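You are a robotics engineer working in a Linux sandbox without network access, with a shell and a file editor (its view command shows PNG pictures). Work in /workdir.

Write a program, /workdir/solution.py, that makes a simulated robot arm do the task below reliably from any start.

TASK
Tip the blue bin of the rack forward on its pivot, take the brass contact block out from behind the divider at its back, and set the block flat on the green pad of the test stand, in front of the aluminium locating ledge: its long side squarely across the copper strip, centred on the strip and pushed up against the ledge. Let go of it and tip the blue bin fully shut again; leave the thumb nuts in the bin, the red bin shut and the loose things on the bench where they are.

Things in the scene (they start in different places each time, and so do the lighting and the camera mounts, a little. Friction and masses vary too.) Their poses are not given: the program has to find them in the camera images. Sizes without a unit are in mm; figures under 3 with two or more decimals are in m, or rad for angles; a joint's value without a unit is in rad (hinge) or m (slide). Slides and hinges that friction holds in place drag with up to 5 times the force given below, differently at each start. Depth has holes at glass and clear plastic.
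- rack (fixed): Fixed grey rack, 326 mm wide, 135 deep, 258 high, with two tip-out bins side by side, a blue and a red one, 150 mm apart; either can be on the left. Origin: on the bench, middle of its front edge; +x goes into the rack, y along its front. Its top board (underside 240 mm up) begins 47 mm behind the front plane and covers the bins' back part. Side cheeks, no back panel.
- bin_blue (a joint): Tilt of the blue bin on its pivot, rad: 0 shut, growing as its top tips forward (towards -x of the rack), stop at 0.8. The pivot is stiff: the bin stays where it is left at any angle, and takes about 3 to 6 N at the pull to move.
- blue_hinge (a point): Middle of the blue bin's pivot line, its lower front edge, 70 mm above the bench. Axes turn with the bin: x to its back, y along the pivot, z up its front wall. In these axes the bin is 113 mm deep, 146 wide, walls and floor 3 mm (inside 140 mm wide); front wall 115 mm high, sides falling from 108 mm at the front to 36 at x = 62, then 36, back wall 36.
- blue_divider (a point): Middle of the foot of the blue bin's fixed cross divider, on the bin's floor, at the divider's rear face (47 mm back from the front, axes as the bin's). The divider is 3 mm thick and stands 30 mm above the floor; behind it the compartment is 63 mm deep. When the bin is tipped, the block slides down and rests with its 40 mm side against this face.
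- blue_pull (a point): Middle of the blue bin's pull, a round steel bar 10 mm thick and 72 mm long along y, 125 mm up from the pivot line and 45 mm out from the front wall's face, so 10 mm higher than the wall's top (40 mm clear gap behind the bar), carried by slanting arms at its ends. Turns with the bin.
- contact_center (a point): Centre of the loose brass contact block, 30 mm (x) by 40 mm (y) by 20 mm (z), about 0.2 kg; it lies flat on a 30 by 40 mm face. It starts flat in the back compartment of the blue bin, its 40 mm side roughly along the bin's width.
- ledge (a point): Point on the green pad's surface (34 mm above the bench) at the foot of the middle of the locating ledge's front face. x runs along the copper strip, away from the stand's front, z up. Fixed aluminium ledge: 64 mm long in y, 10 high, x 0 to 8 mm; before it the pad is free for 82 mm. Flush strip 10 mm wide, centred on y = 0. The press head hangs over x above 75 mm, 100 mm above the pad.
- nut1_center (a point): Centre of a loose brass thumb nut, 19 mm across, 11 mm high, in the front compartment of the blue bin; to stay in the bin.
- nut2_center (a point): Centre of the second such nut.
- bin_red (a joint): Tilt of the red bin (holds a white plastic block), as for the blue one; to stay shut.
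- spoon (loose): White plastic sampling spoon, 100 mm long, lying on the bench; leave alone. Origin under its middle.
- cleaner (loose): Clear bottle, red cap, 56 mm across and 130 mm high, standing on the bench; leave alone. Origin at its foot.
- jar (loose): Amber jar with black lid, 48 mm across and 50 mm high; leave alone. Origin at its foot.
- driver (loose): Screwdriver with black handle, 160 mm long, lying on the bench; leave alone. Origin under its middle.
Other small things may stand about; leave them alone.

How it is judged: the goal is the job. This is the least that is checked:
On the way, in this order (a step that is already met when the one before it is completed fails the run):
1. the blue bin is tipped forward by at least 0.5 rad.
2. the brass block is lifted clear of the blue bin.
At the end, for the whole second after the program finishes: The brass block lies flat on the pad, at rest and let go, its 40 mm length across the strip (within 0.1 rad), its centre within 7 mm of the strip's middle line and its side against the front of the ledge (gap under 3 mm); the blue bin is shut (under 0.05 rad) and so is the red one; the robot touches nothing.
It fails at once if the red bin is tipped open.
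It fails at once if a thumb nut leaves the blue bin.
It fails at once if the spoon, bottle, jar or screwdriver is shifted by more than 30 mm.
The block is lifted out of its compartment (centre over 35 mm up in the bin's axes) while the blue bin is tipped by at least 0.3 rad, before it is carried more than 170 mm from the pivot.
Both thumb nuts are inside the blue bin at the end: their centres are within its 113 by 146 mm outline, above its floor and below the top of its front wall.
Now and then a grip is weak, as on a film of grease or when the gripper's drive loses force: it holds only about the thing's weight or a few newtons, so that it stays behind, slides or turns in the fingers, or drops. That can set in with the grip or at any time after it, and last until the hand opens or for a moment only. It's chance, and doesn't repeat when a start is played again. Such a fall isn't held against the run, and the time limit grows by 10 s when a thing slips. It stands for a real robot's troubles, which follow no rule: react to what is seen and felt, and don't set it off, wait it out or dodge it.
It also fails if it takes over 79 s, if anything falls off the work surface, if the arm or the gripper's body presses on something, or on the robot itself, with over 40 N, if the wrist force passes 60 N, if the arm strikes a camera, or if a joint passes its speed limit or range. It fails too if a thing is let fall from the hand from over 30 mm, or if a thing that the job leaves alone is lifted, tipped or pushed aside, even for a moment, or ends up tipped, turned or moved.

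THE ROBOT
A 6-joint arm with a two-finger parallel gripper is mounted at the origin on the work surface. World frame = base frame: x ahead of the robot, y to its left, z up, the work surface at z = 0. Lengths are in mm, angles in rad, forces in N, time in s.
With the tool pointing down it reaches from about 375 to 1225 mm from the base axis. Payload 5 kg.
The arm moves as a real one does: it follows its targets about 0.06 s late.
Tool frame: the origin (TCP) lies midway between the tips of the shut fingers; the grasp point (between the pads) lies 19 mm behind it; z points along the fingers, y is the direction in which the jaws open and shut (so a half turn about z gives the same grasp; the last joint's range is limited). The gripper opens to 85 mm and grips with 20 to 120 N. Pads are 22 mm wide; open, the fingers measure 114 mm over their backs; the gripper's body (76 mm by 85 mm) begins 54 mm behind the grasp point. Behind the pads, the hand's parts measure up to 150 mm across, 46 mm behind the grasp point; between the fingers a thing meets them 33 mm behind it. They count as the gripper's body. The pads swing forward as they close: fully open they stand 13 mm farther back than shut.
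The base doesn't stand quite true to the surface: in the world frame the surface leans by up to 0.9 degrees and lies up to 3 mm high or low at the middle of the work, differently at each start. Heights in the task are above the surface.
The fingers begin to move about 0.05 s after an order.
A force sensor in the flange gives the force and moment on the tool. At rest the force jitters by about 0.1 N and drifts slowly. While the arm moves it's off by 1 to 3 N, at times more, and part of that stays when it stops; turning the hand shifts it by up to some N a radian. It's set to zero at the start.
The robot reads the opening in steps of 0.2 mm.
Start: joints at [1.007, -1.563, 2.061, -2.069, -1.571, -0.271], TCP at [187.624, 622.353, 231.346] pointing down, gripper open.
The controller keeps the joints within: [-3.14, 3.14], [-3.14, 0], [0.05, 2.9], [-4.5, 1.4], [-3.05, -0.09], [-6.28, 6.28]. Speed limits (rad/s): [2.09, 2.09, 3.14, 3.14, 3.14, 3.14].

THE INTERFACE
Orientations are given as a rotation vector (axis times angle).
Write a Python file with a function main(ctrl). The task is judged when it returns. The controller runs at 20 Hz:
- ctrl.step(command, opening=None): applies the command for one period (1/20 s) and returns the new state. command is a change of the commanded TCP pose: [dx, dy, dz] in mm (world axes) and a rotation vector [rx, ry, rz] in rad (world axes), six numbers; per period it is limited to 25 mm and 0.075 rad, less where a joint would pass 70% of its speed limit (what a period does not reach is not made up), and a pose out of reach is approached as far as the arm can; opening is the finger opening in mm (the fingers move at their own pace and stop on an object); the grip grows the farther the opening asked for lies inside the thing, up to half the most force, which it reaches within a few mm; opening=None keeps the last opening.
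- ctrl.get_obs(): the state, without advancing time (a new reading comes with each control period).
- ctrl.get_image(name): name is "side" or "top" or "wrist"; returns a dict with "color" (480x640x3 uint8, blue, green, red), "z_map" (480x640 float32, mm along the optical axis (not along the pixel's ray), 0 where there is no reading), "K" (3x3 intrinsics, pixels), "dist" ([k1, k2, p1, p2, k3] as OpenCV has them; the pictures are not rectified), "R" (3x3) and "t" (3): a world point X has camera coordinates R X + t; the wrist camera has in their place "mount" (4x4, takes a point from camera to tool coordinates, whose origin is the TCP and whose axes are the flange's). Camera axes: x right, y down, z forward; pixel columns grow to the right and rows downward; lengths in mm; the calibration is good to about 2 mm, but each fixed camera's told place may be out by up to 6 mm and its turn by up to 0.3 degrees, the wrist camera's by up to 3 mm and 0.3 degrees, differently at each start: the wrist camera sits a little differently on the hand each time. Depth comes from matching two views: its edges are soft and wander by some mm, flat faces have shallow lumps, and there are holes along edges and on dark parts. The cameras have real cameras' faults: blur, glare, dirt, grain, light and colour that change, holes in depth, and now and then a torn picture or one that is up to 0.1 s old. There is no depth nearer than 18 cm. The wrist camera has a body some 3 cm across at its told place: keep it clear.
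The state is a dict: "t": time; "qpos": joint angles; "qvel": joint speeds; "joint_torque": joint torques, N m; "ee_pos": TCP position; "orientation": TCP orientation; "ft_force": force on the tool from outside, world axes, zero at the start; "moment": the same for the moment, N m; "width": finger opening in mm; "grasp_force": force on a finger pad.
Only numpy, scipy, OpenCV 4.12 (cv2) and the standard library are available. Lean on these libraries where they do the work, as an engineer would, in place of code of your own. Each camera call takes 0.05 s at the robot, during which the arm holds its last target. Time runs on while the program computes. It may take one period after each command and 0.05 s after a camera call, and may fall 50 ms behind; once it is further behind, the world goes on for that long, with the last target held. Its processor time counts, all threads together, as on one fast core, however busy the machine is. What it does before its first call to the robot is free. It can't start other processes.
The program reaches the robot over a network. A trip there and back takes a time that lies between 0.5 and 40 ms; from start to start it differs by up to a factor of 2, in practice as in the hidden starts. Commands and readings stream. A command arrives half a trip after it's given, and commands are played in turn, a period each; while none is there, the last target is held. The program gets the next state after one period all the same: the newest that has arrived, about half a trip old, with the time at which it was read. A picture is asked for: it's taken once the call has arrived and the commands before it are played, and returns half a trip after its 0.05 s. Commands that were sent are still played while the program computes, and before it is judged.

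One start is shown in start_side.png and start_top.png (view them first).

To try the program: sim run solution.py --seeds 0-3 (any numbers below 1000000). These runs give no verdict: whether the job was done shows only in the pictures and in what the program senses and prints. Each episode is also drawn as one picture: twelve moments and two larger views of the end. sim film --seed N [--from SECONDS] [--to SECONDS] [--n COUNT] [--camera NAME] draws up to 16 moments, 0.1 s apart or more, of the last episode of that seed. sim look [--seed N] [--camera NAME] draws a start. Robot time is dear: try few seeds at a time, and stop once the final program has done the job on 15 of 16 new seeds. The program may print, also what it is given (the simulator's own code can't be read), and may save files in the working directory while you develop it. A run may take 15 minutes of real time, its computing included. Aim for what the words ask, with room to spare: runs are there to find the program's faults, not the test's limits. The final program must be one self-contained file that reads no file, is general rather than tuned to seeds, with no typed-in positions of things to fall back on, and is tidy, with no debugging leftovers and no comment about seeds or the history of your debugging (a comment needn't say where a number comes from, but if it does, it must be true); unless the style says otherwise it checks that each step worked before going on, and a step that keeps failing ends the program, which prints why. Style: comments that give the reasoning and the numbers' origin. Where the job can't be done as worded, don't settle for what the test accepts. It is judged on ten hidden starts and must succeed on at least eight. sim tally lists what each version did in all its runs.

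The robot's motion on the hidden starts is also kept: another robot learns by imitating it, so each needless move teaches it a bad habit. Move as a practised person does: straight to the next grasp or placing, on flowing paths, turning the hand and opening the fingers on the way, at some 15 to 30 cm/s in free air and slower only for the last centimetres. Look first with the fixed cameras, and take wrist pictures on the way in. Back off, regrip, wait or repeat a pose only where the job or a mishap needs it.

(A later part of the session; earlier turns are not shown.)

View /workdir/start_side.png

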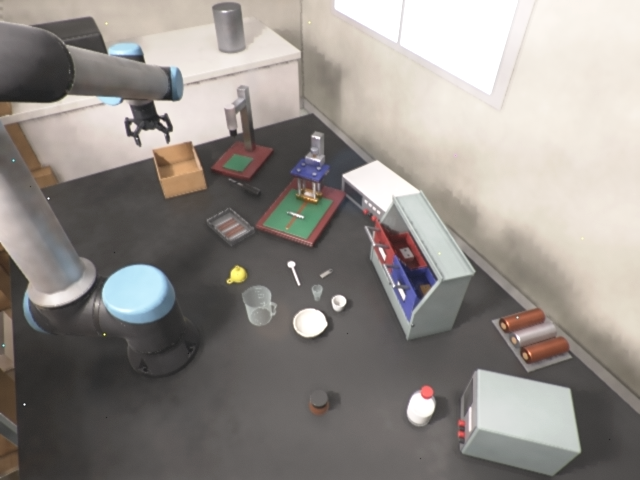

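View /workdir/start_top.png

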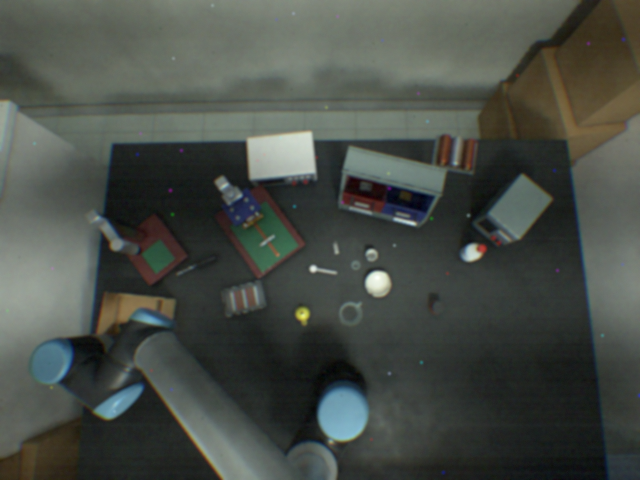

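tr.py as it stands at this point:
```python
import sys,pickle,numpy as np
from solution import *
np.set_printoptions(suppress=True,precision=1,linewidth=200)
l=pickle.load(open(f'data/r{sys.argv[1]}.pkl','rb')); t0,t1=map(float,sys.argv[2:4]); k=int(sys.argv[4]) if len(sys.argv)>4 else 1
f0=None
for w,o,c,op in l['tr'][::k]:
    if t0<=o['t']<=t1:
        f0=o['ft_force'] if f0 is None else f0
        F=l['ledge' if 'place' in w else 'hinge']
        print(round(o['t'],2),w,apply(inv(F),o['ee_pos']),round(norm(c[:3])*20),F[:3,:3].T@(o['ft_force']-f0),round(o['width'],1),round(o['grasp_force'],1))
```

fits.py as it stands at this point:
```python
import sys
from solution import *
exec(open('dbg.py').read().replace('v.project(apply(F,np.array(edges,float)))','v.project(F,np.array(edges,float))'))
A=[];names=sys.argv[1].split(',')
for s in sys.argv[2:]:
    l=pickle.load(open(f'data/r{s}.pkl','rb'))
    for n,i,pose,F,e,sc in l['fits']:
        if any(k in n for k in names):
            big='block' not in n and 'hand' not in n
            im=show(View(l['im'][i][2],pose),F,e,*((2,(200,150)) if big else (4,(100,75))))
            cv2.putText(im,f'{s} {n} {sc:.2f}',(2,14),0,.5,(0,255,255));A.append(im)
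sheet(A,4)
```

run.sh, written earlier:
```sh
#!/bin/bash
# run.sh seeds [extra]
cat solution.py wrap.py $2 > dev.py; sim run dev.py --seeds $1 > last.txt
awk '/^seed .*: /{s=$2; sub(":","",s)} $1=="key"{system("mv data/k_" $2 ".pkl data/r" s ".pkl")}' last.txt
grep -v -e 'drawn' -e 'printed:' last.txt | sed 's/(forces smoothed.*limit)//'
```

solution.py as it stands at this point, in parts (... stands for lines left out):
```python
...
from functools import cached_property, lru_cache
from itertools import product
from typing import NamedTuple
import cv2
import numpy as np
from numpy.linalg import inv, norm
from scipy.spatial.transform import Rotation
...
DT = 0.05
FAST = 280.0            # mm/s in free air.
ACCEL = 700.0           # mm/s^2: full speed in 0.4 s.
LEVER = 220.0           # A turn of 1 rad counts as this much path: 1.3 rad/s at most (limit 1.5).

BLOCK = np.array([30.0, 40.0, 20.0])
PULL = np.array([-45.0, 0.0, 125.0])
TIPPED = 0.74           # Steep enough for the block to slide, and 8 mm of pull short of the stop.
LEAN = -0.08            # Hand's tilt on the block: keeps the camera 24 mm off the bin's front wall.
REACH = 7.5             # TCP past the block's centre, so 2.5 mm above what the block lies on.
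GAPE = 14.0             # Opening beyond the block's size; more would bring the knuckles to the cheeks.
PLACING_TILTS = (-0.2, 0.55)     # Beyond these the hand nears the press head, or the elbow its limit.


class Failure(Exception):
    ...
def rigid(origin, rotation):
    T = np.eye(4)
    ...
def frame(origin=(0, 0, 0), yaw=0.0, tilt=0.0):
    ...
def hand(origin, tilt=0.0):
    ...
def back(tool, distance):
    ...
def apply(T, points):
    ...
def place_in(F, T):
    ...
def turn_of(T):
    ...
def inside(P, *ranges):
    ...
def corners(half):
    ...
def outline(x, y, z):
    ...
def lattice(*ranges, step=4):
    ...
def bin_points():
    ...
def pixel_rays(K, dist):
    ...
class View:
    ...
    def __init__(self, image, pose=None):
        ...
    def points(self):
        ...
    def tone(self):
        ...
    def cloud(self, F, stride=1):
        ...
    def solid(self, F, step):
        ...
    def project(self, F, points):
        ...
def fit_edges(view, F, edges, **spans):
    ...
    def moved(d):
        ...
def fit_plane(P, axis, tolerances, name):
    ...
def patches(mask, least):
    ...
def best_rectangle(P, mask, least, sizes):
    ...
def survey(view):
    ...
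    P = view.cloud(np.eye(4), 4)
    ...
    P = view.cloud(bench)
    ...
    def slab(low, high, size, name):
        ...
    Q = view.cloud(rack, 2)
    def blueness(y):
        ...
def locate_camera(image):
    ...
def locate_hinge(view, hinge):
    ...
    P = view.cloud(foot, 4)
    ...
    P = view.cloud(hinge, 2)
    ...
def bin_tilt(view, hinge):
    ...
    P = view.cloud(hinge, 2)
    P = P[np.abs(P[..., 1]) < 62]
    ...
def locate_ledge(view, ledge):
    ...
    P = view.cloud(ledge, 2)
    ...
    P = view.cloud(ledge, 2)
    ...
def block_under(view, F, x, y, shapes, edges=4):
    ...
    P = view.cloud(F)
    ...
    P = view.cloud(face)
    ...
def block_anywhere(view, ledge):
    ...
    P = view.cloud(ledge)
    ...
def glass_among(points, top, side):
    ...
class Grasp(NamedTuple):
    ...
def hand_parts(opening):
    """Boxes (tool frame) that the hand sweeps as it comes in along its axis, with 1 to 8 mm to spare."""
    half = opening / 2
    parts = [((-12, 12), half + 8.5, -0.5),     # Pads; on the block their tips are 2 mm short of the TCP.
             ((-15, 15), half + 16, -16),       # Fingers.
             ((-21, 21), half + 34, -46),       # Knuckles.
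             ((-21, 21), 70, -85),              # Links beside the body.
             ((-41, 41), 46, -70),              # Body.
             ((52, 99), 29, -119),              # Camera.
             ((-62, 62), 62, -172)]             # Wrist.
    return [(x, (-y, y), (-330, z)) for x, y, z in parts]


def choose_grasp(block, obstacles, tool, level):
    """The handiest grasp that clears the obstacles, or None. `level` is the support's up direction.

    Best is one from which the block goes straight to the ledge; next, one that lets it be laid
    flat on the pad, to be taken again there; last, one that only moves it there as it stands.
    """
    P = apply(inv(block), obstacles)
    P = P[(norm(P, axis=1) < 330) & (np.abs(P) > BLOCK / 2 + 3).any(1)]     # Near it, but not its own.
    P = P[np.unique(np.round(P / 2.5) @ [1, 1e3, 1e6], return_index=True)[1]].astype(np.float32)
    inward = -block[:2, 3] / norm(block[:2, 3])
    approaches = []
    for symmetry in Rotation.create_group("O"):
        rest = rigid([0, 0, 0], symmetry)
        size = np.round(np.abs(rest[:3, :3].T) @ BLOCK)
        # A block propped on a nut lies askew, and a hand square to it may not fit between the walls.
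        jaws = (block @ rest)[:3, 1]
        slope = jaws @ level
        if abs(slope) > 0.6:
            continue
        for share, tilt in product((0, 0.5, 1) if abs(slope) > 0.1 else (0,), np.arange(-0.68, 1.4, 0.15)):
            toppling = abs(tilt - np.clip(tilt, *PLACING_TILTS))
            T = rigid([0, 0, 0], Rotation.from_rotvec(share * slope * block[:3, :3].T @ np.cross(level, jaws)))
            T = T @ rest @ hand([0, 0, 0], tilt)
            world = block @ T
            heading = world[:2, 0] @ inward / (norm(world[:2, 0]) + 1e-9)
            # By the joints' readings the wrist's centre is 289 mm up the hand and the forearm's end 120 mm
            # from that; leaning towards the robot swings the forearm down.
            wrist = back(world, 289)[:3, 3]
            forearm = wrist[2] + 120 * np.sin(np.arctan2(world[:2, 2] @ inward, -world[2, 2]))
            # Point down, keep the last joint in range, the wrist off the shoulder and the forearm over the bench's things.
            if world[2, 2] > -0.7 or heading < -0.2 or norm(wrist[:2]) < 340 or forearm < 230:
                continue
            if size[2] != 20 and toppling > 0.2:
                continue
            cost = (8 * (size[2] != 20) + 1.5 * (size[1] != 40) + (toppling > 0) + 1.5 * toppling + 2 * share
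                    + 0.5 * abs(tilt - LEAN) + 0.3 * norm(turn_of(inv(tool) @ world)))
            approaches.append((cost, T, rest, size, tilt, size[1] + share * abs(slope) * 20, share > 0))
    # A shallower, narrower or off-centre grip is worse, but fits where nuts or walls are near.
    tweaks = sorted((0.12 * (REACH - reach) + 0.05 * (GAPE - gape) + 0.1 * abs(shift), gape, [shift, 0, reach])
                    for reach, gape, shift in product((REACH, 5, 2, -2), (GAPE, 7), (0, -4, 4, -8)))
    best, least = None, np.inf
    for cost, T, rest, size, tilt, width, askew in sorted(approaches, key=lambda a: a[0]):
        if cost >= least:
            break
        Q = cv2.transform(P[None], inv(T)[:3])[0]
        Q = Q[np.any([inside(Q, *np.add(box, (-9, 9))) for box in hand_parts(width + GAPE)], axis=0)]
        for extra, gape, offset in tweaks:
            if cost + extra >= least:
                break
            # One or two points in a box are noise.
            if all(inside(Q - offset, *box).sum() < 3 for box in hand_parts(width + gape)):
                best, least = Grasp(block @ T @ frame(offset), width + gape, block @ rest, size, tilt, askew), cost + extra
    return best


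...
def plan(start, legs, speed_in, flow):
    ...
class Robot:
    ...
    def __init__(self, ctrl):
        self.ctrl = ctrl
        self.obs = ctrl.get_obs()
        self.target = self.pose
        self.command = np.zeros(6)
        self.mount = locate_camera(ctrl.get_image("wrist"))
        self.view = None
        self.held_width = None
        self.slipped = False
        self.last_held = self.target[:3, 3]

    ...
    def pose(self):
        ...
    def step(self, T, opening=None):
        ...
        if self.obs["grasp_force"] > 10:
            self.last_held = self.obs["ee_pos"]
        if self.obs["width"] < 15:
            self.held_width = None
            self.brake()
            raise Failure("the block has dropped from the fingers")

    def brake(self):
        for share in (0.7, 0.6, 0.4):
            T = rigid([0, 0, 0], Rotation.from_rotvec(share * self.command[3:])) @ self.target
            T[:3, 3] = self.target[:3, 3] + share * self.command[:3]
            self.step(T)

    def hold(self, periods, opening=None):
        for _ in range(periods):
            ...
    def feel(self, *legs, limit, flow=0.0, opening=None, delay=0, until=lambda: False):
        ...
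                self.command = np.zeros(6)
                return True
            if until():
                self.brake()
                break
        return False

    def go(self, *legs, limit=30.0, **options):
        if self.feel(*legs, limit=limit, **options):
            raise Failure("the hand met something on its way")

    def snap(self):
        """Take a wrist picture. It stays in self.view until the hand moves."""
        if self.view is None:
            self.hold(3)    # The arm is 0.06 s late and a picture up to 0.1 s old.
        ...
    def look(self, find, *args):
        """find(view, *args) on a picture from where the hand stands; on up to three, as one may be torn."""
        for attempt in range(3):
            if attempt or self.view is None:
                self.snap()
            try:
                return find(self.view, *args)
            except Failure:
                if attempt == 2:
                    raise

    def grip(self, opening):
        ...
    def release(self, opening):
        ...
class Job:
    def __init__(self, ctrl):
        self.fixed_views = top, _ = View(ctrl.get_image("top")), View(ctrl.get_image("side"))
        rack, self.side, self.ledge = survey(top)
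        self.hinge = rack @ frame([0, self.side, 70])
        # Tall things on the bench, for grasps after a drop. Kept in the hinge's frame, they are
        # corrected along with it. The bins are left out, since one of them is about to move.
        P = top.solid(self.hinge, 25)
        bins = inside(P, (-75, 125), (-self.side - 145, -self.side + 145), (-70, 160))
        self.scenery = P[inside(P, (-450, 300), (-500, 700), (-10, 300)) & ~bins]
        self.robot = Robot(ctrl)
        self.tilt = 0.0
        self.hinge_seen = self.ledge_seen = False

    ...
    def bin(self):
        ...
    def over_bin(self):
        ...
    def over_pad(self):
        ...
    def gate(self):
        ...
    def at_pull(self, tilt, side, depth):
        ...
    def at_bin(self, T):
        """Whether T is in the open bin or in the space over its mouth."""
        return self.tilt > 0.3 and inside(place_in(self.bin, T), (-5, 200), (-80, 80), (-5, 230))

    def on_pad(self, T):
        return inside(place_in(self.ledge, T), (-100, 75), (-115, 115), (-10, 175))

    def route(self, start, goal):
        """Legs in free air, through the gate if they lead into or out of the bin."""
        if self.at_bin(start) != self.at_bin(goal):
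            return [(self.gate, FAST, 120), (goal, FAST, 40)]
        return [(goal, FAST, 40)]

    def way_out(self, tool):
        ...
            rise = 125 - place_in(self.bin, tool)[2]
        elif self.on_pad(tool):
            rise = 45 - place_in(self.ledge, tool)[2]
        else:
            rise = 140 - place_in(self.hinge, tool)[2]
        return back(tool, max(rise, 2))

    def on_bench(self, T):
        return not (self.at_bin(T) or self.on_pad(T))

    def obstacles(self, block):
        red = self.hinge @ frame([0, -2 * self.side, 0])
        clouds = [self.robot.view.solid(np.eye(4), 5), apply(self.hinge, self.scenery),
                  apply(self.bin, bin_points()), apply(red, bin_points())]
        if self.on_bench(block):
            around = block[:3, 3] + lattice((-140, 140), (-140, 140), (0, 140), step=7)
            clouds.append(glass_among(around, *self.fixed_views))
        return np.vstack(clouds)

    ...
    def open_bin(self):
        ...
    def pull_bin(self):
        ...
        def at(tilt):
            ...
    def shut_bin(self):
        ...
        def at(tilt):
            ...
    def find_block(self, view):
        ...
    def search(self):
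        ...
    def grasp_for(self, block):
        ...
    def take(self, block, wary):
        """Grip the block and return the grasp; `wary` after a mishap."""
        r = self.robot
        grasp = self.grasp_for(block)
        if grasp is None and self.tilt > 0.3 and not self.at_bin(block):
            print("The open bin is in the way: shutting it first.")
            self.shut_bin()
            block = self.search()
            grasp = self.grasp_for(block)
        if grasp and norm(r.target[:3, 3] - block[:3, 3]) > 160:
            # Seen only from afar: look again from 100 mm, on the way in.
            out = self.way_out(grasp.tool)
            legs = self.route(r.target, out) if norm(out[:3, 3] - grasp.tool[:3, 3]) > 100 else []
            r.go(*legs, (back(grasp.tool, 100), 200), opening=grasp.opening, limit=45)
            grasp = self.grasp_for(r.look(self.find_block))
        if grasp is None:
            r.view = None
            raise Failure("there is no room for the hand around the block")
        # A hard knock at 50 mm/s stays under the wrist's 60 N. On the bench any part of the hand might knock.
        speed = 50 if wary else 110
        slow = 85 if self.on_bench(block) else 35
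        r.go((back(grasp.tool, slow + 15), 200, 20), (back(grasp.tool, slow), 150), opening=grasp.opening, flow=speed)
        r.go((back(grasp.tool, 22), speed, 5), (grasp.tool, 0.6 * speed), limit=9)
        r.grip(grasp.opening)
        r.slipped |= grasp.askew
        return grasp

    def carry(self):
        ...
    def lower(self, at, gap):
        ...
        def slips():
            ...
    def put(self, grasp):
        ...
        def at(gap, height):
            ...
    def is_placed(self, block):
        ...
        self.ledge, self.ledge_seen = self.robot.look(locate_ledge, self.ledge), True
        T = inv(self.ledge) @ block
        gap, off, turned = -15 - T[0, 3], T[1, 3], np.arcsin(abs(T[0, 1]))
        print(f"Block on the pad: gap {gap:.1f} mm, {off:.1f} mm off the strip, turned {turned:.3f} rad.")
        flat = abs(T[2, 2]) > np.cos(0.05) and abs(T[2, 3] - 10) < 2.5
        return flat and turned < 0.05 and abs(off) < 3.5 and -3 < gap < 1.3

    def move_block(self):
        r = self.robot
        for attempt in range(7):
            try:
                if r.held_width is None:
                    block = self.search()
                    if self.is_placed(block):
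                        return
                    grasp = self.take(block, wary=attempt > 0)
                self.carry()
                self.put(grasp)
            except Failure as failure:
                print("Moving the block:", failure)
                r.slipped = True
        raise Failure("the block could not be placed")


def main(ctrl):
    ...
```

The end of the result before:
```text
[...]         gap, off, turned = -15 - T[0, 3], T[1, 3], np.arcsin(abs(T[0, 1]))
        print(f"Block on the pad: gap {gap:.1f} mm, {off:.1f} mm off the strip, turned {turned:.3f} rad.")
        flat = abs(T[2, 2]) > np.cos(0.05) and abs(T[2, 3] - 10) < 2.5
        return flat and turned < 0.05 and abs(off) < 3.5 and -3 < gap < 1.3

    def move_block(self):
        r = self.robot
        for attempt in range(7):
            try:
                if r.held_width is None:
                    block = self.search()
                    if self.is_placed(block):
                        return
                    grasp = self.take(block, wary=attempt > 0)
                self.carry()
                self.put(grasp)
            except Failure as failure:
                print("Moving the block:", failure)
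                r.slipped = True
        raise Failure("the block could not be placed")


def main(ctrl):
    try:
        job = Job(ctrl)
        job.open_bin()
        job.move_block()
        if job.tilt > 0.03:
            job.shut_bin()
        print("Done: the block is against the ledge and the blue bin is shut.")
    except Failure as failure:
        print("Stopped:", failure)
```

```bash
cd /workdir; python3 - <<'E'
s=open('solution.py').read()
def rep(a,b):
    global s
    assert s.count(a)==1,(s.count(a),a)
    s=s.replace(a,b)
rep('''        self.mount = locate_camera(ctrl.get_image("wrist"))
''','''        # Everything after depends on the mount, so a torn picture is outvoted.
        self.mount = np.median([locate_camera(ctrl.get_image("wrist")) for _ in range(3)], axis=0)
''')
rep('''        self.fixed_views = top, _ = View(ctrl.get_image("top")), View(ctrl.get_image("side"))
        rack, self.side, self.ledge = survey(top)
''','''        for attempt in range(3):
            top = View(ctrl.get_image("top"))
            try:
                rack, self.side, self.ledge = survey(top)
                break
            except Failure:
                if attempt == 2:
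                    raise
        self.fixed_views = top, View(ctrl.get_image("side"))
''')
rep("keeps the camera 24 mm off the bin's front wall.","keeps the camera over 20 mm off the bin's front wall.")
rep("as it comes in along its axis, with 1 to 8 mm to spare.\"\"\"","as it comes in along its axis.\n\n    They are a little larger than the parts; the fingers' and the wrist's sizes are estimates.\n    \"\"\"")
rep("""            # By the joints' readings the wrist's centre is 289 mm up the hand and the forearm's end 120 mm
            # from that; leaning towards the robot swings the forearm down.""","""            # With a UR10e's links, which fit the start pose, the wrist's centre is 289 mm up the hand and
            # the forearm's end 120 mm from that. Leaning towards the robot swings the forearm down.""")
rep("# A hard knock at 50 mm/s stays under the wrist's 60 N. On the bench any part of the hand might knock.","# At 50 mm/s a knock is felt before it reaches 60 N. On the bench any part of the hand might knock.")
rep('''    def brake(self):
''','''    def brake(self):
        """Slow down over three periods, keeping the direction."""
''')
rep('''    def go(self, *legs, limit=30.0, **options):
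''','''    def go(self, *legs, limit=30.0, **options):
        """The same where no contact over `limit` is expected. Long turns alone shift the reading by up to 17 N."""
''')
rep('''    def obstacles(self, block):
''','''    def obstacles(self, block):
        """World points that a grasp must clear: those in view, the tall things, both bins, and glass."""
''')
rep('''    def move_block(self):
''','''    def move_block(self):
        """Look, and move the block until a look shows it in place. Without a mishap that is two looks."""
''')
rep('''    def on_bench(self, T):
        return not (self.at_bin(T) or self.on_pad(T))

''','')
rep('''    def route(self''','''    def on_bench(self, T):
        return not (self.at_bin(T) or self.on_pad(T))

    def route(self''')
open('solution.py','w').write(s)
E
sim run solution.py --seeds 100-115 | grep -v -e printed: | sed 's/(forces smoothed.*limit)//'
```

```text
seed 100: ran (23.19 s)
  peaks : {'wrist_N': 9.6, 'joint_speed': 0.35}
    Block on the pad: gap -0.4 mm, 0.2 mm off the strip, turned 0.009 rad.
    Done: the block is against the ledge and the blue bin is shut.
seed 101: ran (22.39 s)
  peaks : {'wrist_N': 12.95, 'joint_speed': 0.39}
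    Block on the pad: gap 0.1 mm, -0.1 mm off the strip, turned 0.004 rad.
    Done: the block is against the ledge and the blue bin is shut.
seed 102: ran (22.14 s)
  peaks : {'wrist_N': 18.38, 'joint_speed': 0.43}
    Block on the pad: gap -0.9 mm, 0.4 mm off the strip, turned 0.011 rad.
    Done: the block is against the ledge and the blue bin is shut.
seed 103: ran (22.48 s)
  peaks : {'wrist_N': 12.74, 'joint_speed': 0.4}
    Block on the pad: gap -0.6 mm, 0.3 mm off the strip, turned 0.002 rad.
    Done: the block is against the ledge and the blue bin is shut.
seed 104: ran (21.28 s)
  peaks : {'wrist_N': 15.91, 'joint_speed': 0.37}
    Block on the pad: gap -0.4 mm, 0.0 mm off the strip, turned 0.005 rad.
    Done: the block is against the ledge and the blue bin is shut.
seed 105: ran (21.62 s)
  peaks : {'wrist_N': 11.29, 'joint_speed': 0.41}
    Block on the pad: gap -1.2 mm, 0.6 mm off the strip, turned 0.013 rad.
    Done: the block is against the ledge and the blue bin is shut.
seed 106: ran (21.42 s)
  peaks : {'wrist_N': 12.17, 'joint_speed': 0.37}
    Block on the pad: gap -1.5 mm, -0.8 mm off the strip, turned 0.002 rad.
    Done: the block is against the ledge and the blue bin is shut.
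seed 107: ran (22.1 s, 0.11 s of it while the program computed)
  peaks : {'wrist_N': 11.85, 'joint_speed': 0.4}
    Block on the pad: gap 1.1 mm, -0.3 mm off the strip, turned 0.007 rad.
    Done: the block is against the ledge and the blue bin is shut.
seed 108: ran (22.03 s)
  peaks : {'wrist_N': 11.47, 'joint_speed': 0.41}
    Block on the pad: gap -0.8 mm, 0.3 mm off the strip, turned 0.007 rad.
    Done: the block is against the ledge and the blue bin is shut.
seed 109: ran (21.09 s)
  peaks : {'wrist_N': 13.22, 'joint_speed': 0.38}
    Block on the pad: gap -0.8 mm, 0.2 mm off the strip, turned 0.001 rad.
    Done: the block is against the ledge and the blue bin is shut.
seed 110: ran (21.18 s)
  peaks : {'wrist_N': 14.01, 'joint_speed': 0.38}
    Block on the pad: gap -0.6 mm, -0.6 mm off the strip, turned 0.002 rad.
    Done: the block is against the ledge and the blue bin is shut.
seed 111: ran (21.75 s)
  peaks : {'wrist_N': 13.64, 'joint_speed': 0.42}
    Block on the pad: gap 0.2 mm, -0.1 mm off the strip, turned 0.024 rad.
    Done: the block is against the ledge and the blue bin is shut.
seed 112: ran (20.82 s)
  peaks : {'wrist_N': 10.46, 'joint_speed': 0.38}
    Block on the pad: gap -0.6 mm, -0.4 mm off the strip, turned 0.001 rad.
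    Done: the block is against the ledge and the blue bin is shut.
seed 113: ran (22.93 s)
  peaks : {'wrist_N': 15.09, 'joint_speed': 0.4}
    Block on the pad: gap 0.4 mm, 0.7 mm off the strip, turned 0.008 rad.
    Done: the block is against the ledge and the blue bin is shut.
seed 114: ran (21.67 s)
  peaks : {'wrist_N': 14.55, 'joint_speed': 0.39}
    Block on the pad: gap -0.4 mm, -0.5 mm off the strip, turned 0.005 rad.
    Done: the block is against the ledge and the blue bin is shut.
seed 115: ran (23.63 s)
  peaks : {'wrist_N': 32.23, 'joint_speed': 0.39}
    Moving the block: the hand met something on its way
    Moving the block: the hand met something on its way
    Block on the pad: gap -0.9 mm, -0.6 mm off the strip, turned 0.011 rad.
    Done: the block is against the ledge and the blue bin is shut.
seed 100 drawn, picture: /workdir/pics/film_83_100.png
seed 101 drawn, picture: /workdir/pics/film_83_101.png
seed 102 drawn, picture: /workdir/pics/film_83_102.png
seed 103 drawn, picture: /workdir/pics/film_83_103.png
seed 104 drawn, picture: /workdir/pics/film_83_104.png
seed 105 drawn, picture: /workdir/pics/film_83_105.png
seed 106 drawn, picture: /workdir/pics/film_83_106.png
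seed 107 drawn, picture: /workdir/pics/film_83_107.png
seed 108 drawn, picture: /workdir/pics/film_83_108.png
seed 109 drawn, picture: /workdir/pics/film_83_109.png
seed 110 drawn, picture: /workdir/pics/film_83_110.png
seed 111 drawn, picture: /workdir/pics/film_83_111.png
seed 112 drawn, picture: /workdir/pics/film_83_112.png
seed 113 drawn, picture: /workdir/pics/film_83_113.png
seed 114 drawn, picture: /workdir/pics/film_83_114.png
seed 115 drawn, picture: /workdir/pics/film_83_115.png
16 run
```

View /workdir/pics/film_83_115.png

```bash
cd /workdir; sim film --seed 115 --from 8 --to 16.5 --n 16 --camera wrist; python3 - <<'E'
import cv2,numpy as np
A=[cv2.imread(f'pics/film_83_{s}.png') for s in range(100,116)]
A=[cv2.resize(a[675+100:675+300,600+170:600+470],None,fx=1.6,fy=1.6,interpolation=2) for a in A]
cv2.imwrite('pics/a.png',np.vstack([np.hstack(A[i:i+4]) for i in range(0,16,4)]))
E
```

View /workdir/pics/a.png

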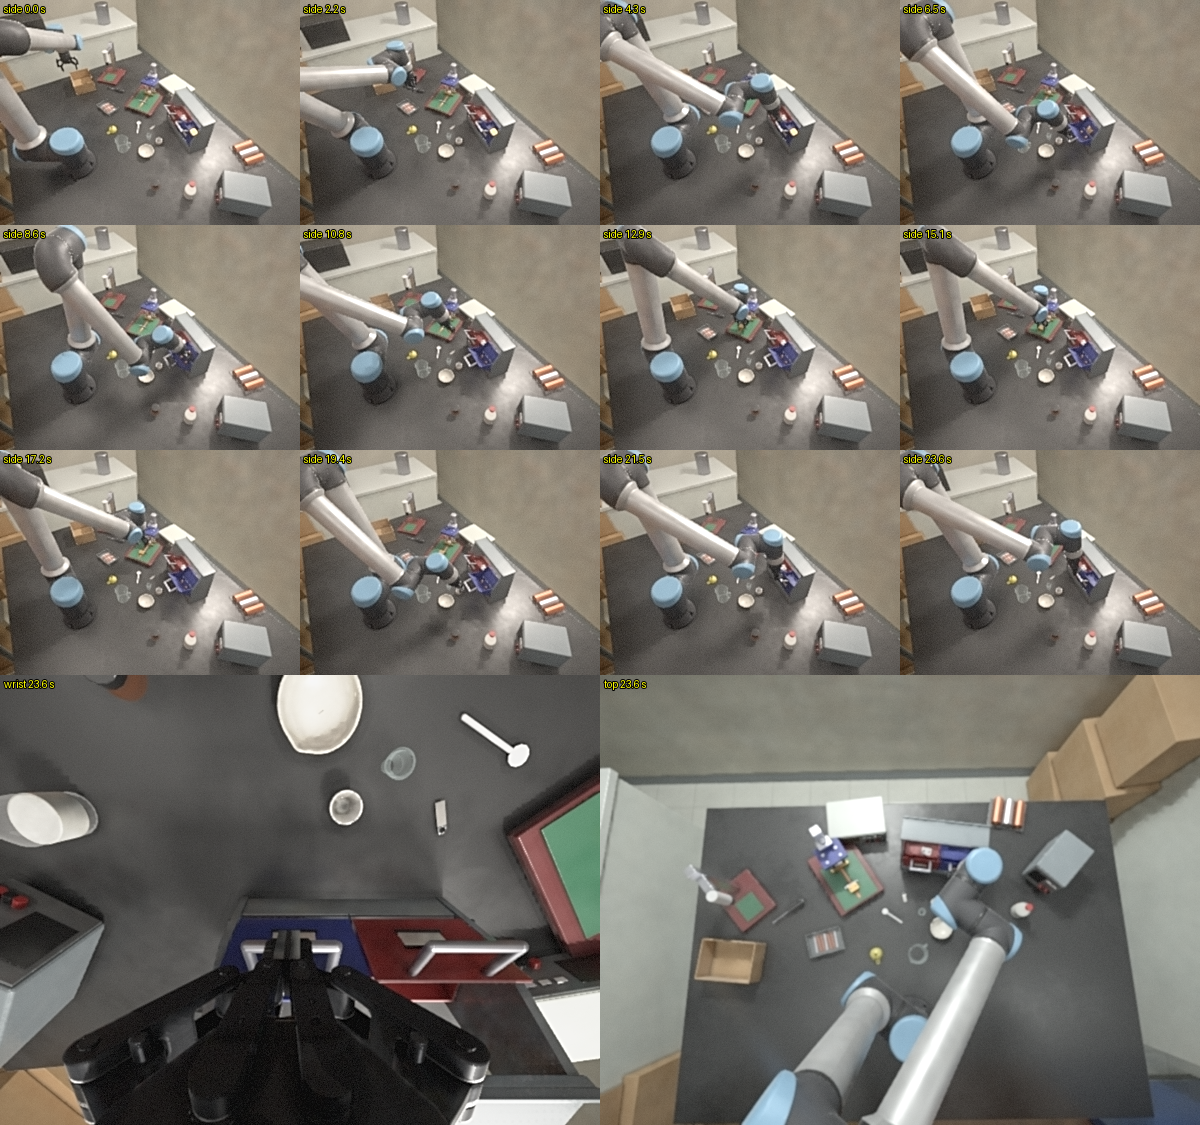

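```text
picture: /workdir/pics/part_2_115.png
```

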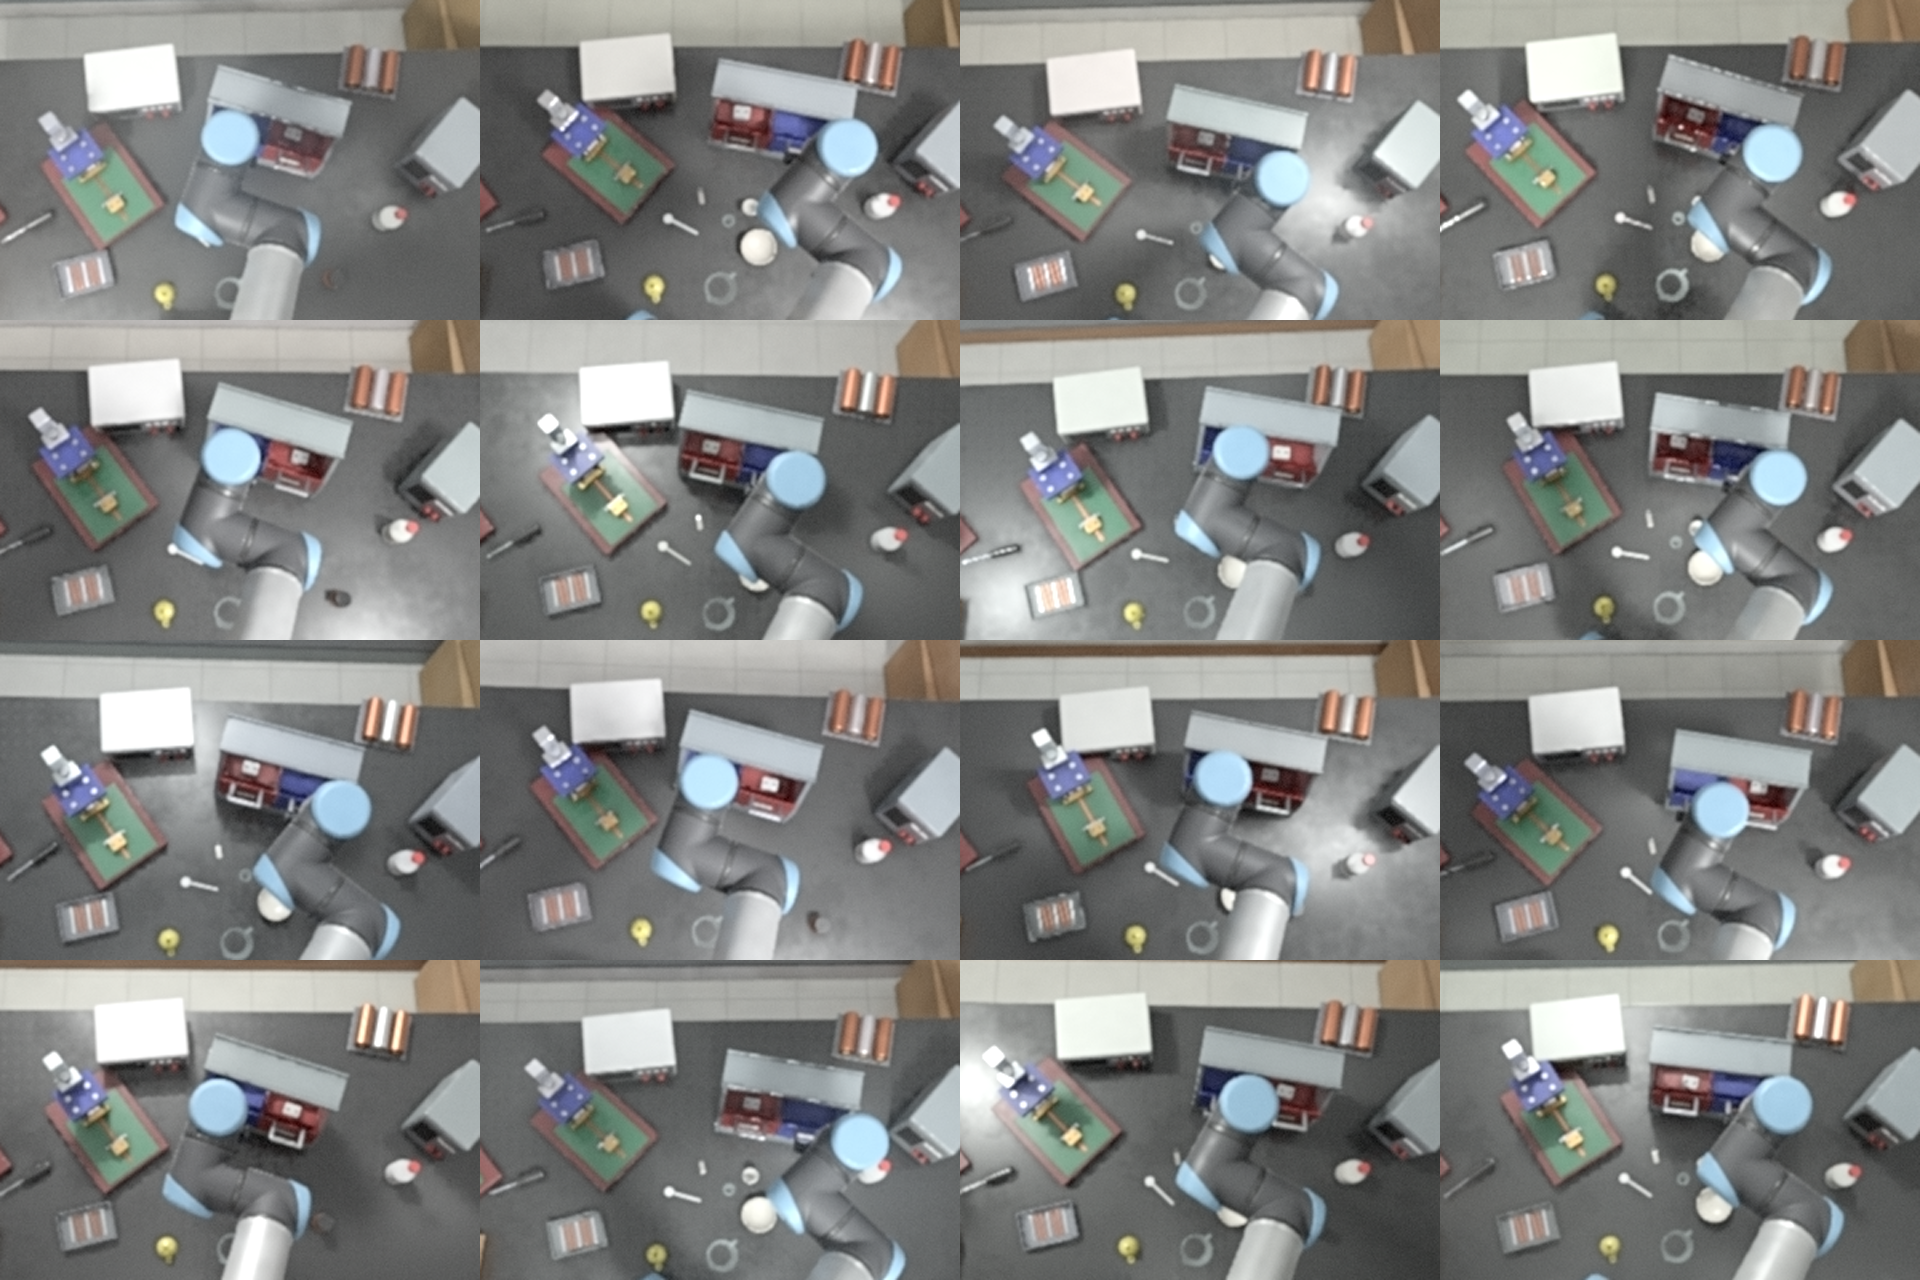

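View /workdir/pics/part_2_115.png

```bash
cd /workdir; sim film --seed 115 --from 12.4 --to 15.4 --n 16 --camera wrist
```

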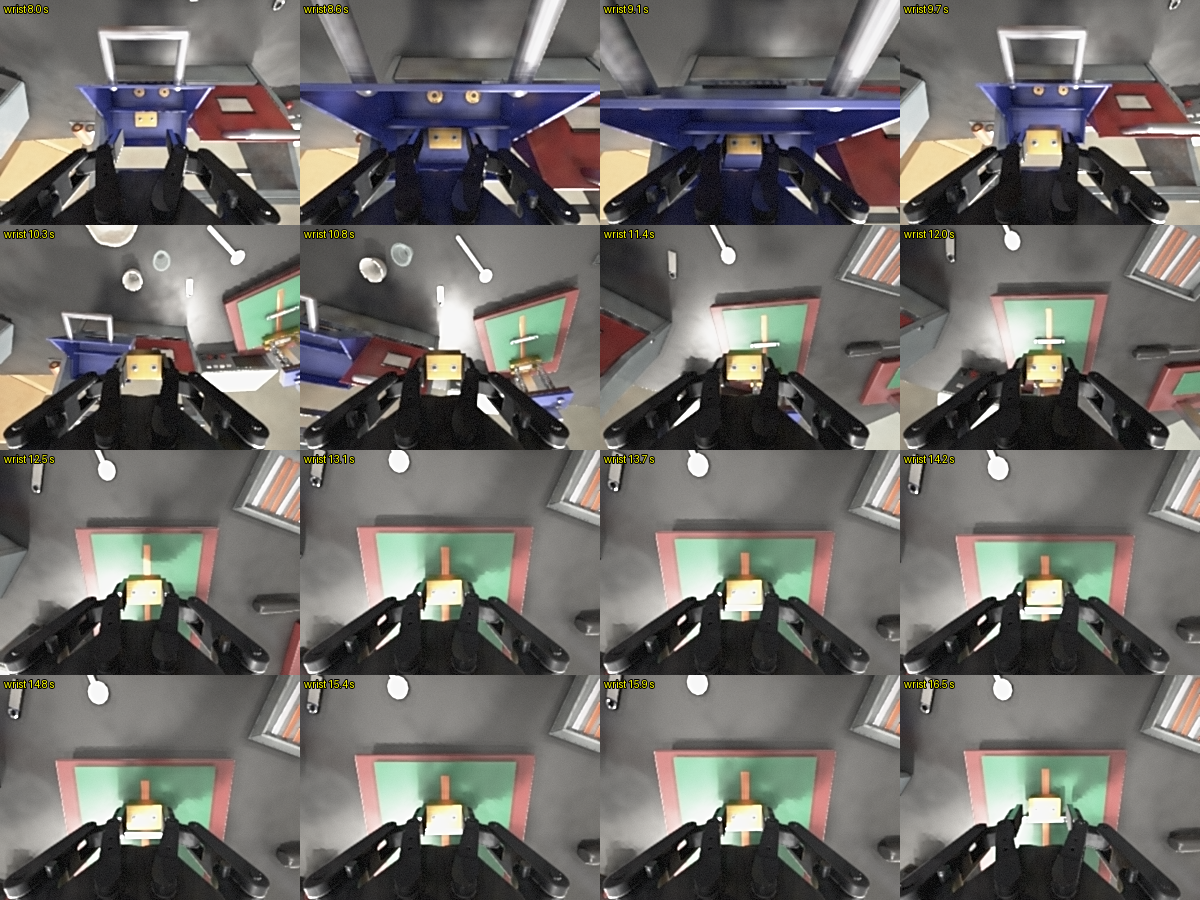

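```text
picture: /workdir/pics/part_3_115.png
```

View /workdir/pics/part_3_115.png

```bash
cd /workdir; ./run.sh 115; python3 tr.py 115 12.5 16
```

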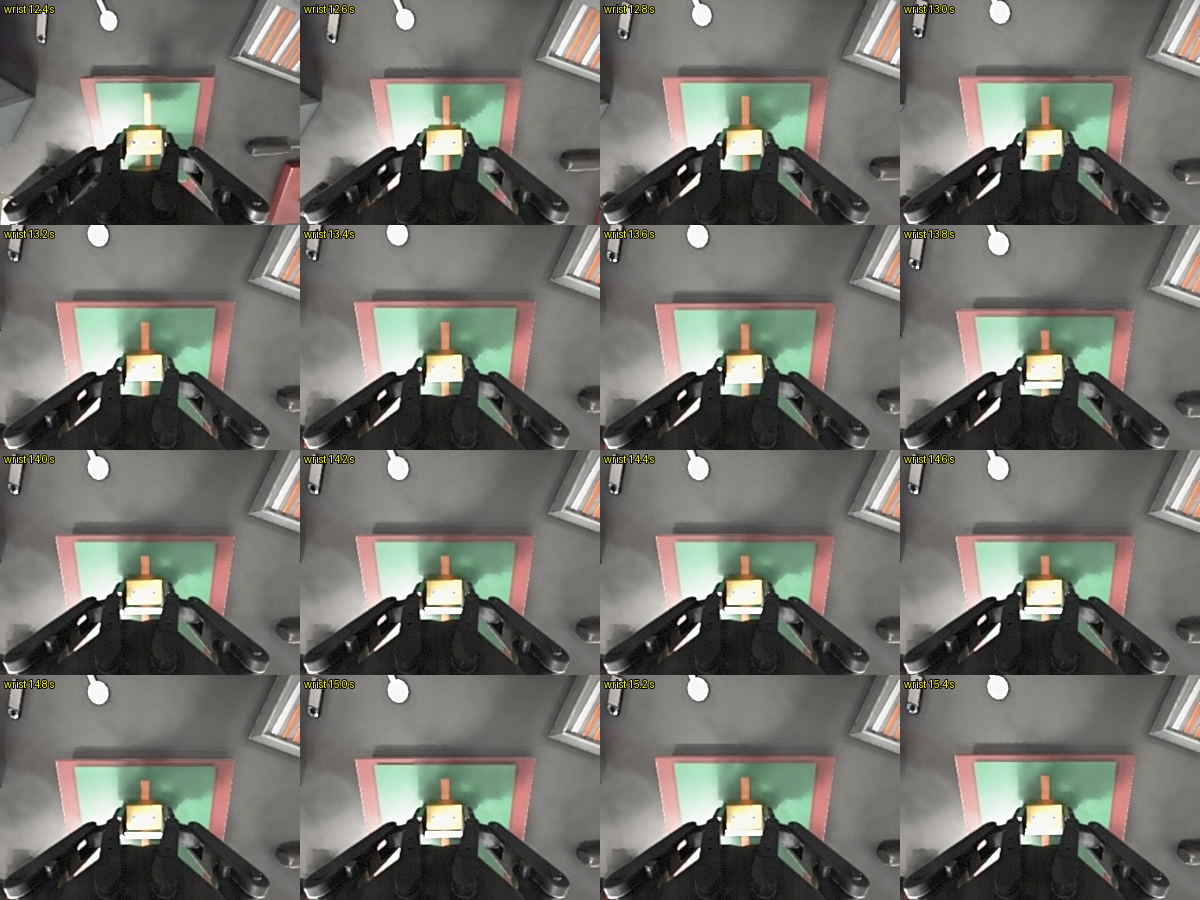

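```text
seed 115: ran (23.63 s)
  peaks : {'wrist_N': 32.23, 'joint_speed': 0.39}
    Moving the block: the hand met something on its way
    Moving the block: the hand met something on its way
    Block on the pad: gap -0.9 mm, -0.6 mm off the strip, turned 0.011 rad.
    Done: the block is against the ledge and the blue bin is shut.
    key 442450 q2max 2.67
    weak [(8.9, 6.4), (8.95, 6.3)] (8.95, 6.3) 2
1 run
12.51 lower:868 [-119.4  419.5   16.1] 155 [0. 0. 0.] 38.7 60.5
12.56 lower:868 [-118.4  420.8    8.4] 129 [-0.4  0.  -1.2] 38.7 60.5
12.61 lower:868 [-117.6  422.     1.9] 102 [-0.2 -0.7 -1.3] 38.7 60.5
12.66 lower:868 [-117.   422.9   -3.5] 84 [-0.1 -1.3 -1.9] 38.7 60.5
12.71 lower:868 [-116.4  423.6   -7.9] 95 [-0.4 -0.2 -1.1] 38.7 60.5
12.76 lower:868 [-115.9  424.   -12.3] 81 [ 0.8 -0.5 -1.3] 38.7 60.5
12.81 lower:868 [-115.9  424.   -16.3] 47 [ 0.9 -0.5 -1.9] 38.7 60.5
12.86 lower:870 [-116.2  424.   -19.2] 28 [ 0.4 -1.4 -1.7] 38.7 60.5
12.91 lower:870 [-116.2  423.9  -21. ] 27 [ 0.5 -0.9 -0.7] 38.7 60.5
12.96 lower:870 [-116.2  423.9  -22.4] 27 [ 0.1 -0.6 -0.3] 38.7 60.5
13.01 lower:870 [-116.1  423.9  -23.6] 27 [ 0.3 -1.   0. ] 38.7 60.5
13.06 lower:870 [-116.1  423.9  -24.9] 27 [ 0.5 -0.6 -0. ] 38.7 60.5
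13.11 lower:870 [-116.1  423.9  -26.3] 27 [ 0.6 -0.5 -0.4] 38.7 60.5
13.16 lower:870 [-116.   423.9  -27.6] 27 [-0.1 -0.5 -0.5] 38.7 60.5
13.21 lower:870 [-116.   423.9  -29. ] 27 [-0.  -0.1 -0. ] 38.7 60.5
13.26 lower:870 [-116.   423.9  -30.3] 21 [ 0.9 -0.7  0.3] 38.7 60.5
13.31 lower:874 [-116.   423.9  -31.4] 13 [-7.8 -3.6 26. ] 38.9 67.9
13.36 lower:874 [-115.8  423.9  -31.4] 16 [-16.6  -6.4  35.7] 38.9 70.2
13.41 put:895 [-115.9  424.   -31.2] 6 [-2.3 -1.5  5.7] 38.9 62.6
13.46 put:895 [-115.9  424.   -31.1] 1 [-0.7 -1.3  2.7] 38.9 61.8
13.51 lower:868 [-115.9  423.9  -31.1] 14 [ 0.5 -0.2  2.2] 38.9 61.6
13.56 lower:868 [-116.3  423.5  -31. ] 38 [1.  0.4 0.2] 38.7 60.8
13.61 lower:868 [-117.6  422.5  -30.9] 44 [ 0.4  0.3 -0.6] 38.7 60.7
13.66 lower:868 [-119.2  421.2  -30.7] 44 [-0.  -0.2 -0.5] 38.7 60.7
13.71 lower:868 [-120.9  419.8  -30.4] 44 [ 0.1 -0.4 -0.6] 38.7 60.7
13.76 lower:868 [-122.5  418.4  -30. ] 31 [ 0.3 -0.9 -1.3] 38.7 60.7
13.81 lower:870 [-123.7  417.4  -29.9] 15 [-0.5 -1.  -0.3] 38.7 60.7
13.86 lower:870 [-124.1  417.2  -30.3] 14 [-0.2 -0.6 -0.7] 38.7 60.7
13.91 lower:870 [-124.1  417.1  -31. ] 11 [ 0.2 -1.  -0.9] 38.7 60.7
13.96 lower:874 [-124.   417.1  -31.5] 10 [-7.9 -3.6 19.7] 38.9 65.8
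14.01 lower:874 [-123.8  417.2  -31.5] 13 [-13.7  -5.7  29. ] 38.9 68.5
14.06 put:895 [-123.9  417.2  -31.3] 6 [-1.5 -1.4  4.8] 38.9 62.4
14.11 put:895 [-123.9  417.3  -31.2] 6 [-0.5 -1.5  1.3] 38.9 61.5
14.16 put:895 [-123.9  417.3  -31.2] 6 [ 0.7 -0.6 -0.1] 38.7 60.8
14.21 lower:868 [-123.9  417.3  -31.2] 11 [ 0.8 -0.2 -0.3] 38.7 61.0
14.26 lower:868 [-124.1  417.2  -30.8] 23 [ 0.4 -0.2 -1.1] 38.7 60.7
14.31 lower:870 [-124.1  417.1  -30.1] 15 [ 0.2 -0.4  0. ] 38.7 60.7
14.36 lower:870 [-123.9  417.2  -30.2] 14 [ 0.5 -0.3  0.1] 38.7 60.7
14.41 lower:870 [-124.   417.2  -30.9] 11 [ 0.4 -0.9 -0.7] 38.7 60.7
14.46 lower:874 [-123.9  417.1  -31.4] 10 [-6.8 -3.2 17.8] 38.9 65.5
14.51 lower:874 [-123.8  417.2  -31.5] 13 [-13.1  -5.1  28. ] 38.9 68.3
14.56 put:895 [-123.8  417.2  -31.3] 5 [-2.  -1.1  4.7] 38.9 62.4
14.61 put:895 [-123.9  417.3  -31.2] 5 [-0.6 -1.   1.1] 38.9 61.4
14.66 put:896 [-123.8  417.3  -31.1] 0 [ 0.1 -0.3 -0.2] 38.7 60.7
14.71 put:897 [-123.8  417.4  -31.2] 5 [ 0.3 -0.3 -0.5] 38.7 60.7
14.76 put:897 [-123.6  417.5  -31.1] 5 [ 0.1 -0.7  0. ] 38.7 60.8
14.81 put:897 [-123.5  417.6  -31.2] 10 [-0.1 -0.7  0.3] 38.7 61.0
14.86 put:897 [-123.2  417.9  -31.2] 10 [-0.7 -0.4  0.1] 38.9 61.1
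14.91 put:897 [-122.8  418.2  -31.2] 10 [-0.3 -0.6  0.6] 38.9 61.1
14.96 put:897 [-122.4  418.5  -31.2] 10 [ 0.  -1.1  0.5] 38.9 61.1
15.01 put:897 [-122.   418.8  -31.2] 10 [-0.5 -0.9  0.8] 38.9 61.1
15.06 put:897 [-121.6  419.2  -31.2] 10 [-0.6 -1.1  0.4] 38.9 61.2
15.11 put:897 [-121.3  419.5  -31.2] 10 [-0.2 -1.3  0.2] 38.9 61.2
15.16 put:897 [-120.9  419.8  -31.2] 10 [-0.6 -1.5  1. ] 38.9 61.2
15.21 put:897 [-120.5  420.1  -31.2] 10 [-0.2 -1.1  1.2] 38.9 61.2
15.26 put:897 [-120.1  420.4  -31.1] 10 [-0.4 -1.8  0.7] 38.9 61.2
15.31 put:897 [-119.8  420.8  -31.1] 10 [-0.2 -1.7  1. ] 38.9 61.2
15.36 put:897 [-119.4  421.1  -31.1] 10 [-0.4 -1.4  1. ] 38.9 61.2
15.41 put:897 [-119.   421.4  -31.1] 10 [-0.5 -1.3  0.9] 38.9 61.3
15.46 put:897 [-118.6  421.7  -31.1] 10 [-0.3 -1.3  0.9] 38.9 61.3
15.51 put:897 [-118.3  422.   -31.1] 10 [-0.8 -1.3  0.7] 38.9 61.3
15.56 put:897 [-117.9  422.3  -31.1] 10 [-1.1 -1.3  1.4] 38.9 61.3
15.61 put:897 [-117.5  422.7  -31.1] 10 [-0.9 -1.   1.2] 38.9 61.3
15.66 put:897 [-117.1  423.   -31.1] 10 [-0.6 -1.1  1.4] 38.9 61.3
15.71 put:897 [-116.7  423.3  -31.1] 10 [-0.8 -1.5  1.5] 38.9 61.3
15.76 put:897 [-116.4  423.6  -31.1] 10 [-0.9 -1.4  1.1] 38.9 61.3
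15.81 put:897 [-116.   423.9  -31.1] 10 [-0.9 -1.5  1.5] 38.9 61.3
15.86 put:897 [-115.6  424.2  -31.1] 10 [-0.9 -1.9  1.7] 38.9 61.4
15.91 put:897 [-115.2  424.6  -31.1] 10 [-0.8 -1.5  1.9] 38.9 61.4
15.96 put:897 [-114.9  424.8  -31.1] 10 [-6.5 -6.5  7.1] 38.9 62.7
```

```bash
cd /workdir; python3 tr.py 115 8.5 9.4; python3 fits.py block,camera 115; python3 - <<'E'
import pickle
from solution import *
np.set_printoptions(suppress=True,precision=2,linewidth=200)
for s in (115,20,21,22,25,26,27,17,15):
    l=pickle.load(open(f'data/r{s}.pkl','rb'))
    f=[f for f in l['fits'] if 'block' in f[0]][0]; B=l['hinge']@frame(tilt=.735)
    print(s,place_in(B,f[3]),(l['mount']-l['im'][-1][2]['mount'])[:3,3], 'ledge z in hinge',place_in(l['hinge'],l['ledge'])[2].round(1))
E
```

View /workdir/pics/a.png

```text
8.5 take:833 [30.9 -1.8 62. ] 70 [0. 0. 0.] 54.0 0.0
8.55 take:833 [33.2 -1.8 59. ] 65 [ 0.6  1.1 -1.4] 54.0 0.0
8.6 take:833 [35.2 -1.8 56.4] 65 [-0.2  1.  -0.8] 54.0 0.0
8.65 take:833 [37.2 -1.8 53.8] 65 [-0.1  1.  -1.6] 54.0 0.0
8.7 take:833 [39.1 -1.8 51.3] 65 [-0.3  1.4 -1. ] 54.0 0.0
8.75 take:833 [41.  -1.8 48.8] 51 [ 0.5  1.  -1.7] 54.0 0.0
8.8 take:833 [42.6 -1.9 46.7] 17 [ 0.2  1.2 -2.5] 54.0 0.0
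8.85 take:834 [43.3 -1.8 45.6] 0 [ 0.8  1.4 -2. ] 54.0 0.0
8.9 take:834 [43.5 -1.9 45.5] 0 [-7.5  2.   8.5] 49.5 6.4
8.95 take:834 [43.6 -1.9 45.7] 0 [-7.9  2.2  8.5] 42.1 6.3
9.0 take:834 [43.6 -1.9 45.8] 0 [-6.2  2.1  7.7] 38.9 62.3
9.05 take:834 [43.6 -1.9 45.8] 0 [-4.8  2.1  6.4] 38.9 62.1
9.1 carry:845 [43.6 -1.9 45.9] 17 [1.4 1.8 1. ] 38.9 61.3
9.15 carry:845 [43.1 -1.9 46.4] 52 [ 4.8  0.8 -2.5] 38.9 60.6
9.2 carry:845 [41.7 -1.9 48.1] 86 [ 3.7  1.5 -3.3] 38.9 60.6
9.25 carry:845 [39.2 -1.9 51. ] 115 [ 1.9  1.1 -3.8] 38.9 60.6
9.3 carry:845 [35.9 -1.8 55.1] 120 [ 0.3  1.2 -4.1] 38.9 60.6
9.35 carry:845 [32.2 -1.7 59.9] 145 [ 0.8  1.9 -4.3] 38.9 60.6
9.4 carry:845 [27.9 -1.8 65.5] 179 [ 1.   1.7 -5. ] 38.9 60.6
115 [63.72 -1.84 22.09] [-1.   0.8  0. ] ledge z in hinge -36.1
20 [ 61.28 -10.88  22.97] [0.25 0.6  0.  ] ledge z in hinge -34.6
21 [61.47  7.98 22.88] [-0.   0.6 -0. ] ledge z in hinge -37.4
22 [62.36  2.37 22.29] [1.5 0.4 0. ] ledge z in hinge -35.8
25 [61.33 -8.05 22.84] [2.25 2.6  0.  ] ledge z in hinge -33.9
26 [61.54 -6.97 22.24] [2.25 1.4  0.  ] ledge z in hinge -34.3
27 [62.92 -5.56 22.89] [ 0.5 -1.2  0. ] ledge z in hinge -37.3
17 [60.38  7.39 22.55] [-1.75  1.4   0.  ] ledge z in hinge -36.4
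15 [ 61.36 -11.47  22.27] [-0.5  3.8  0. ] ledge z in hinge -35.6
```

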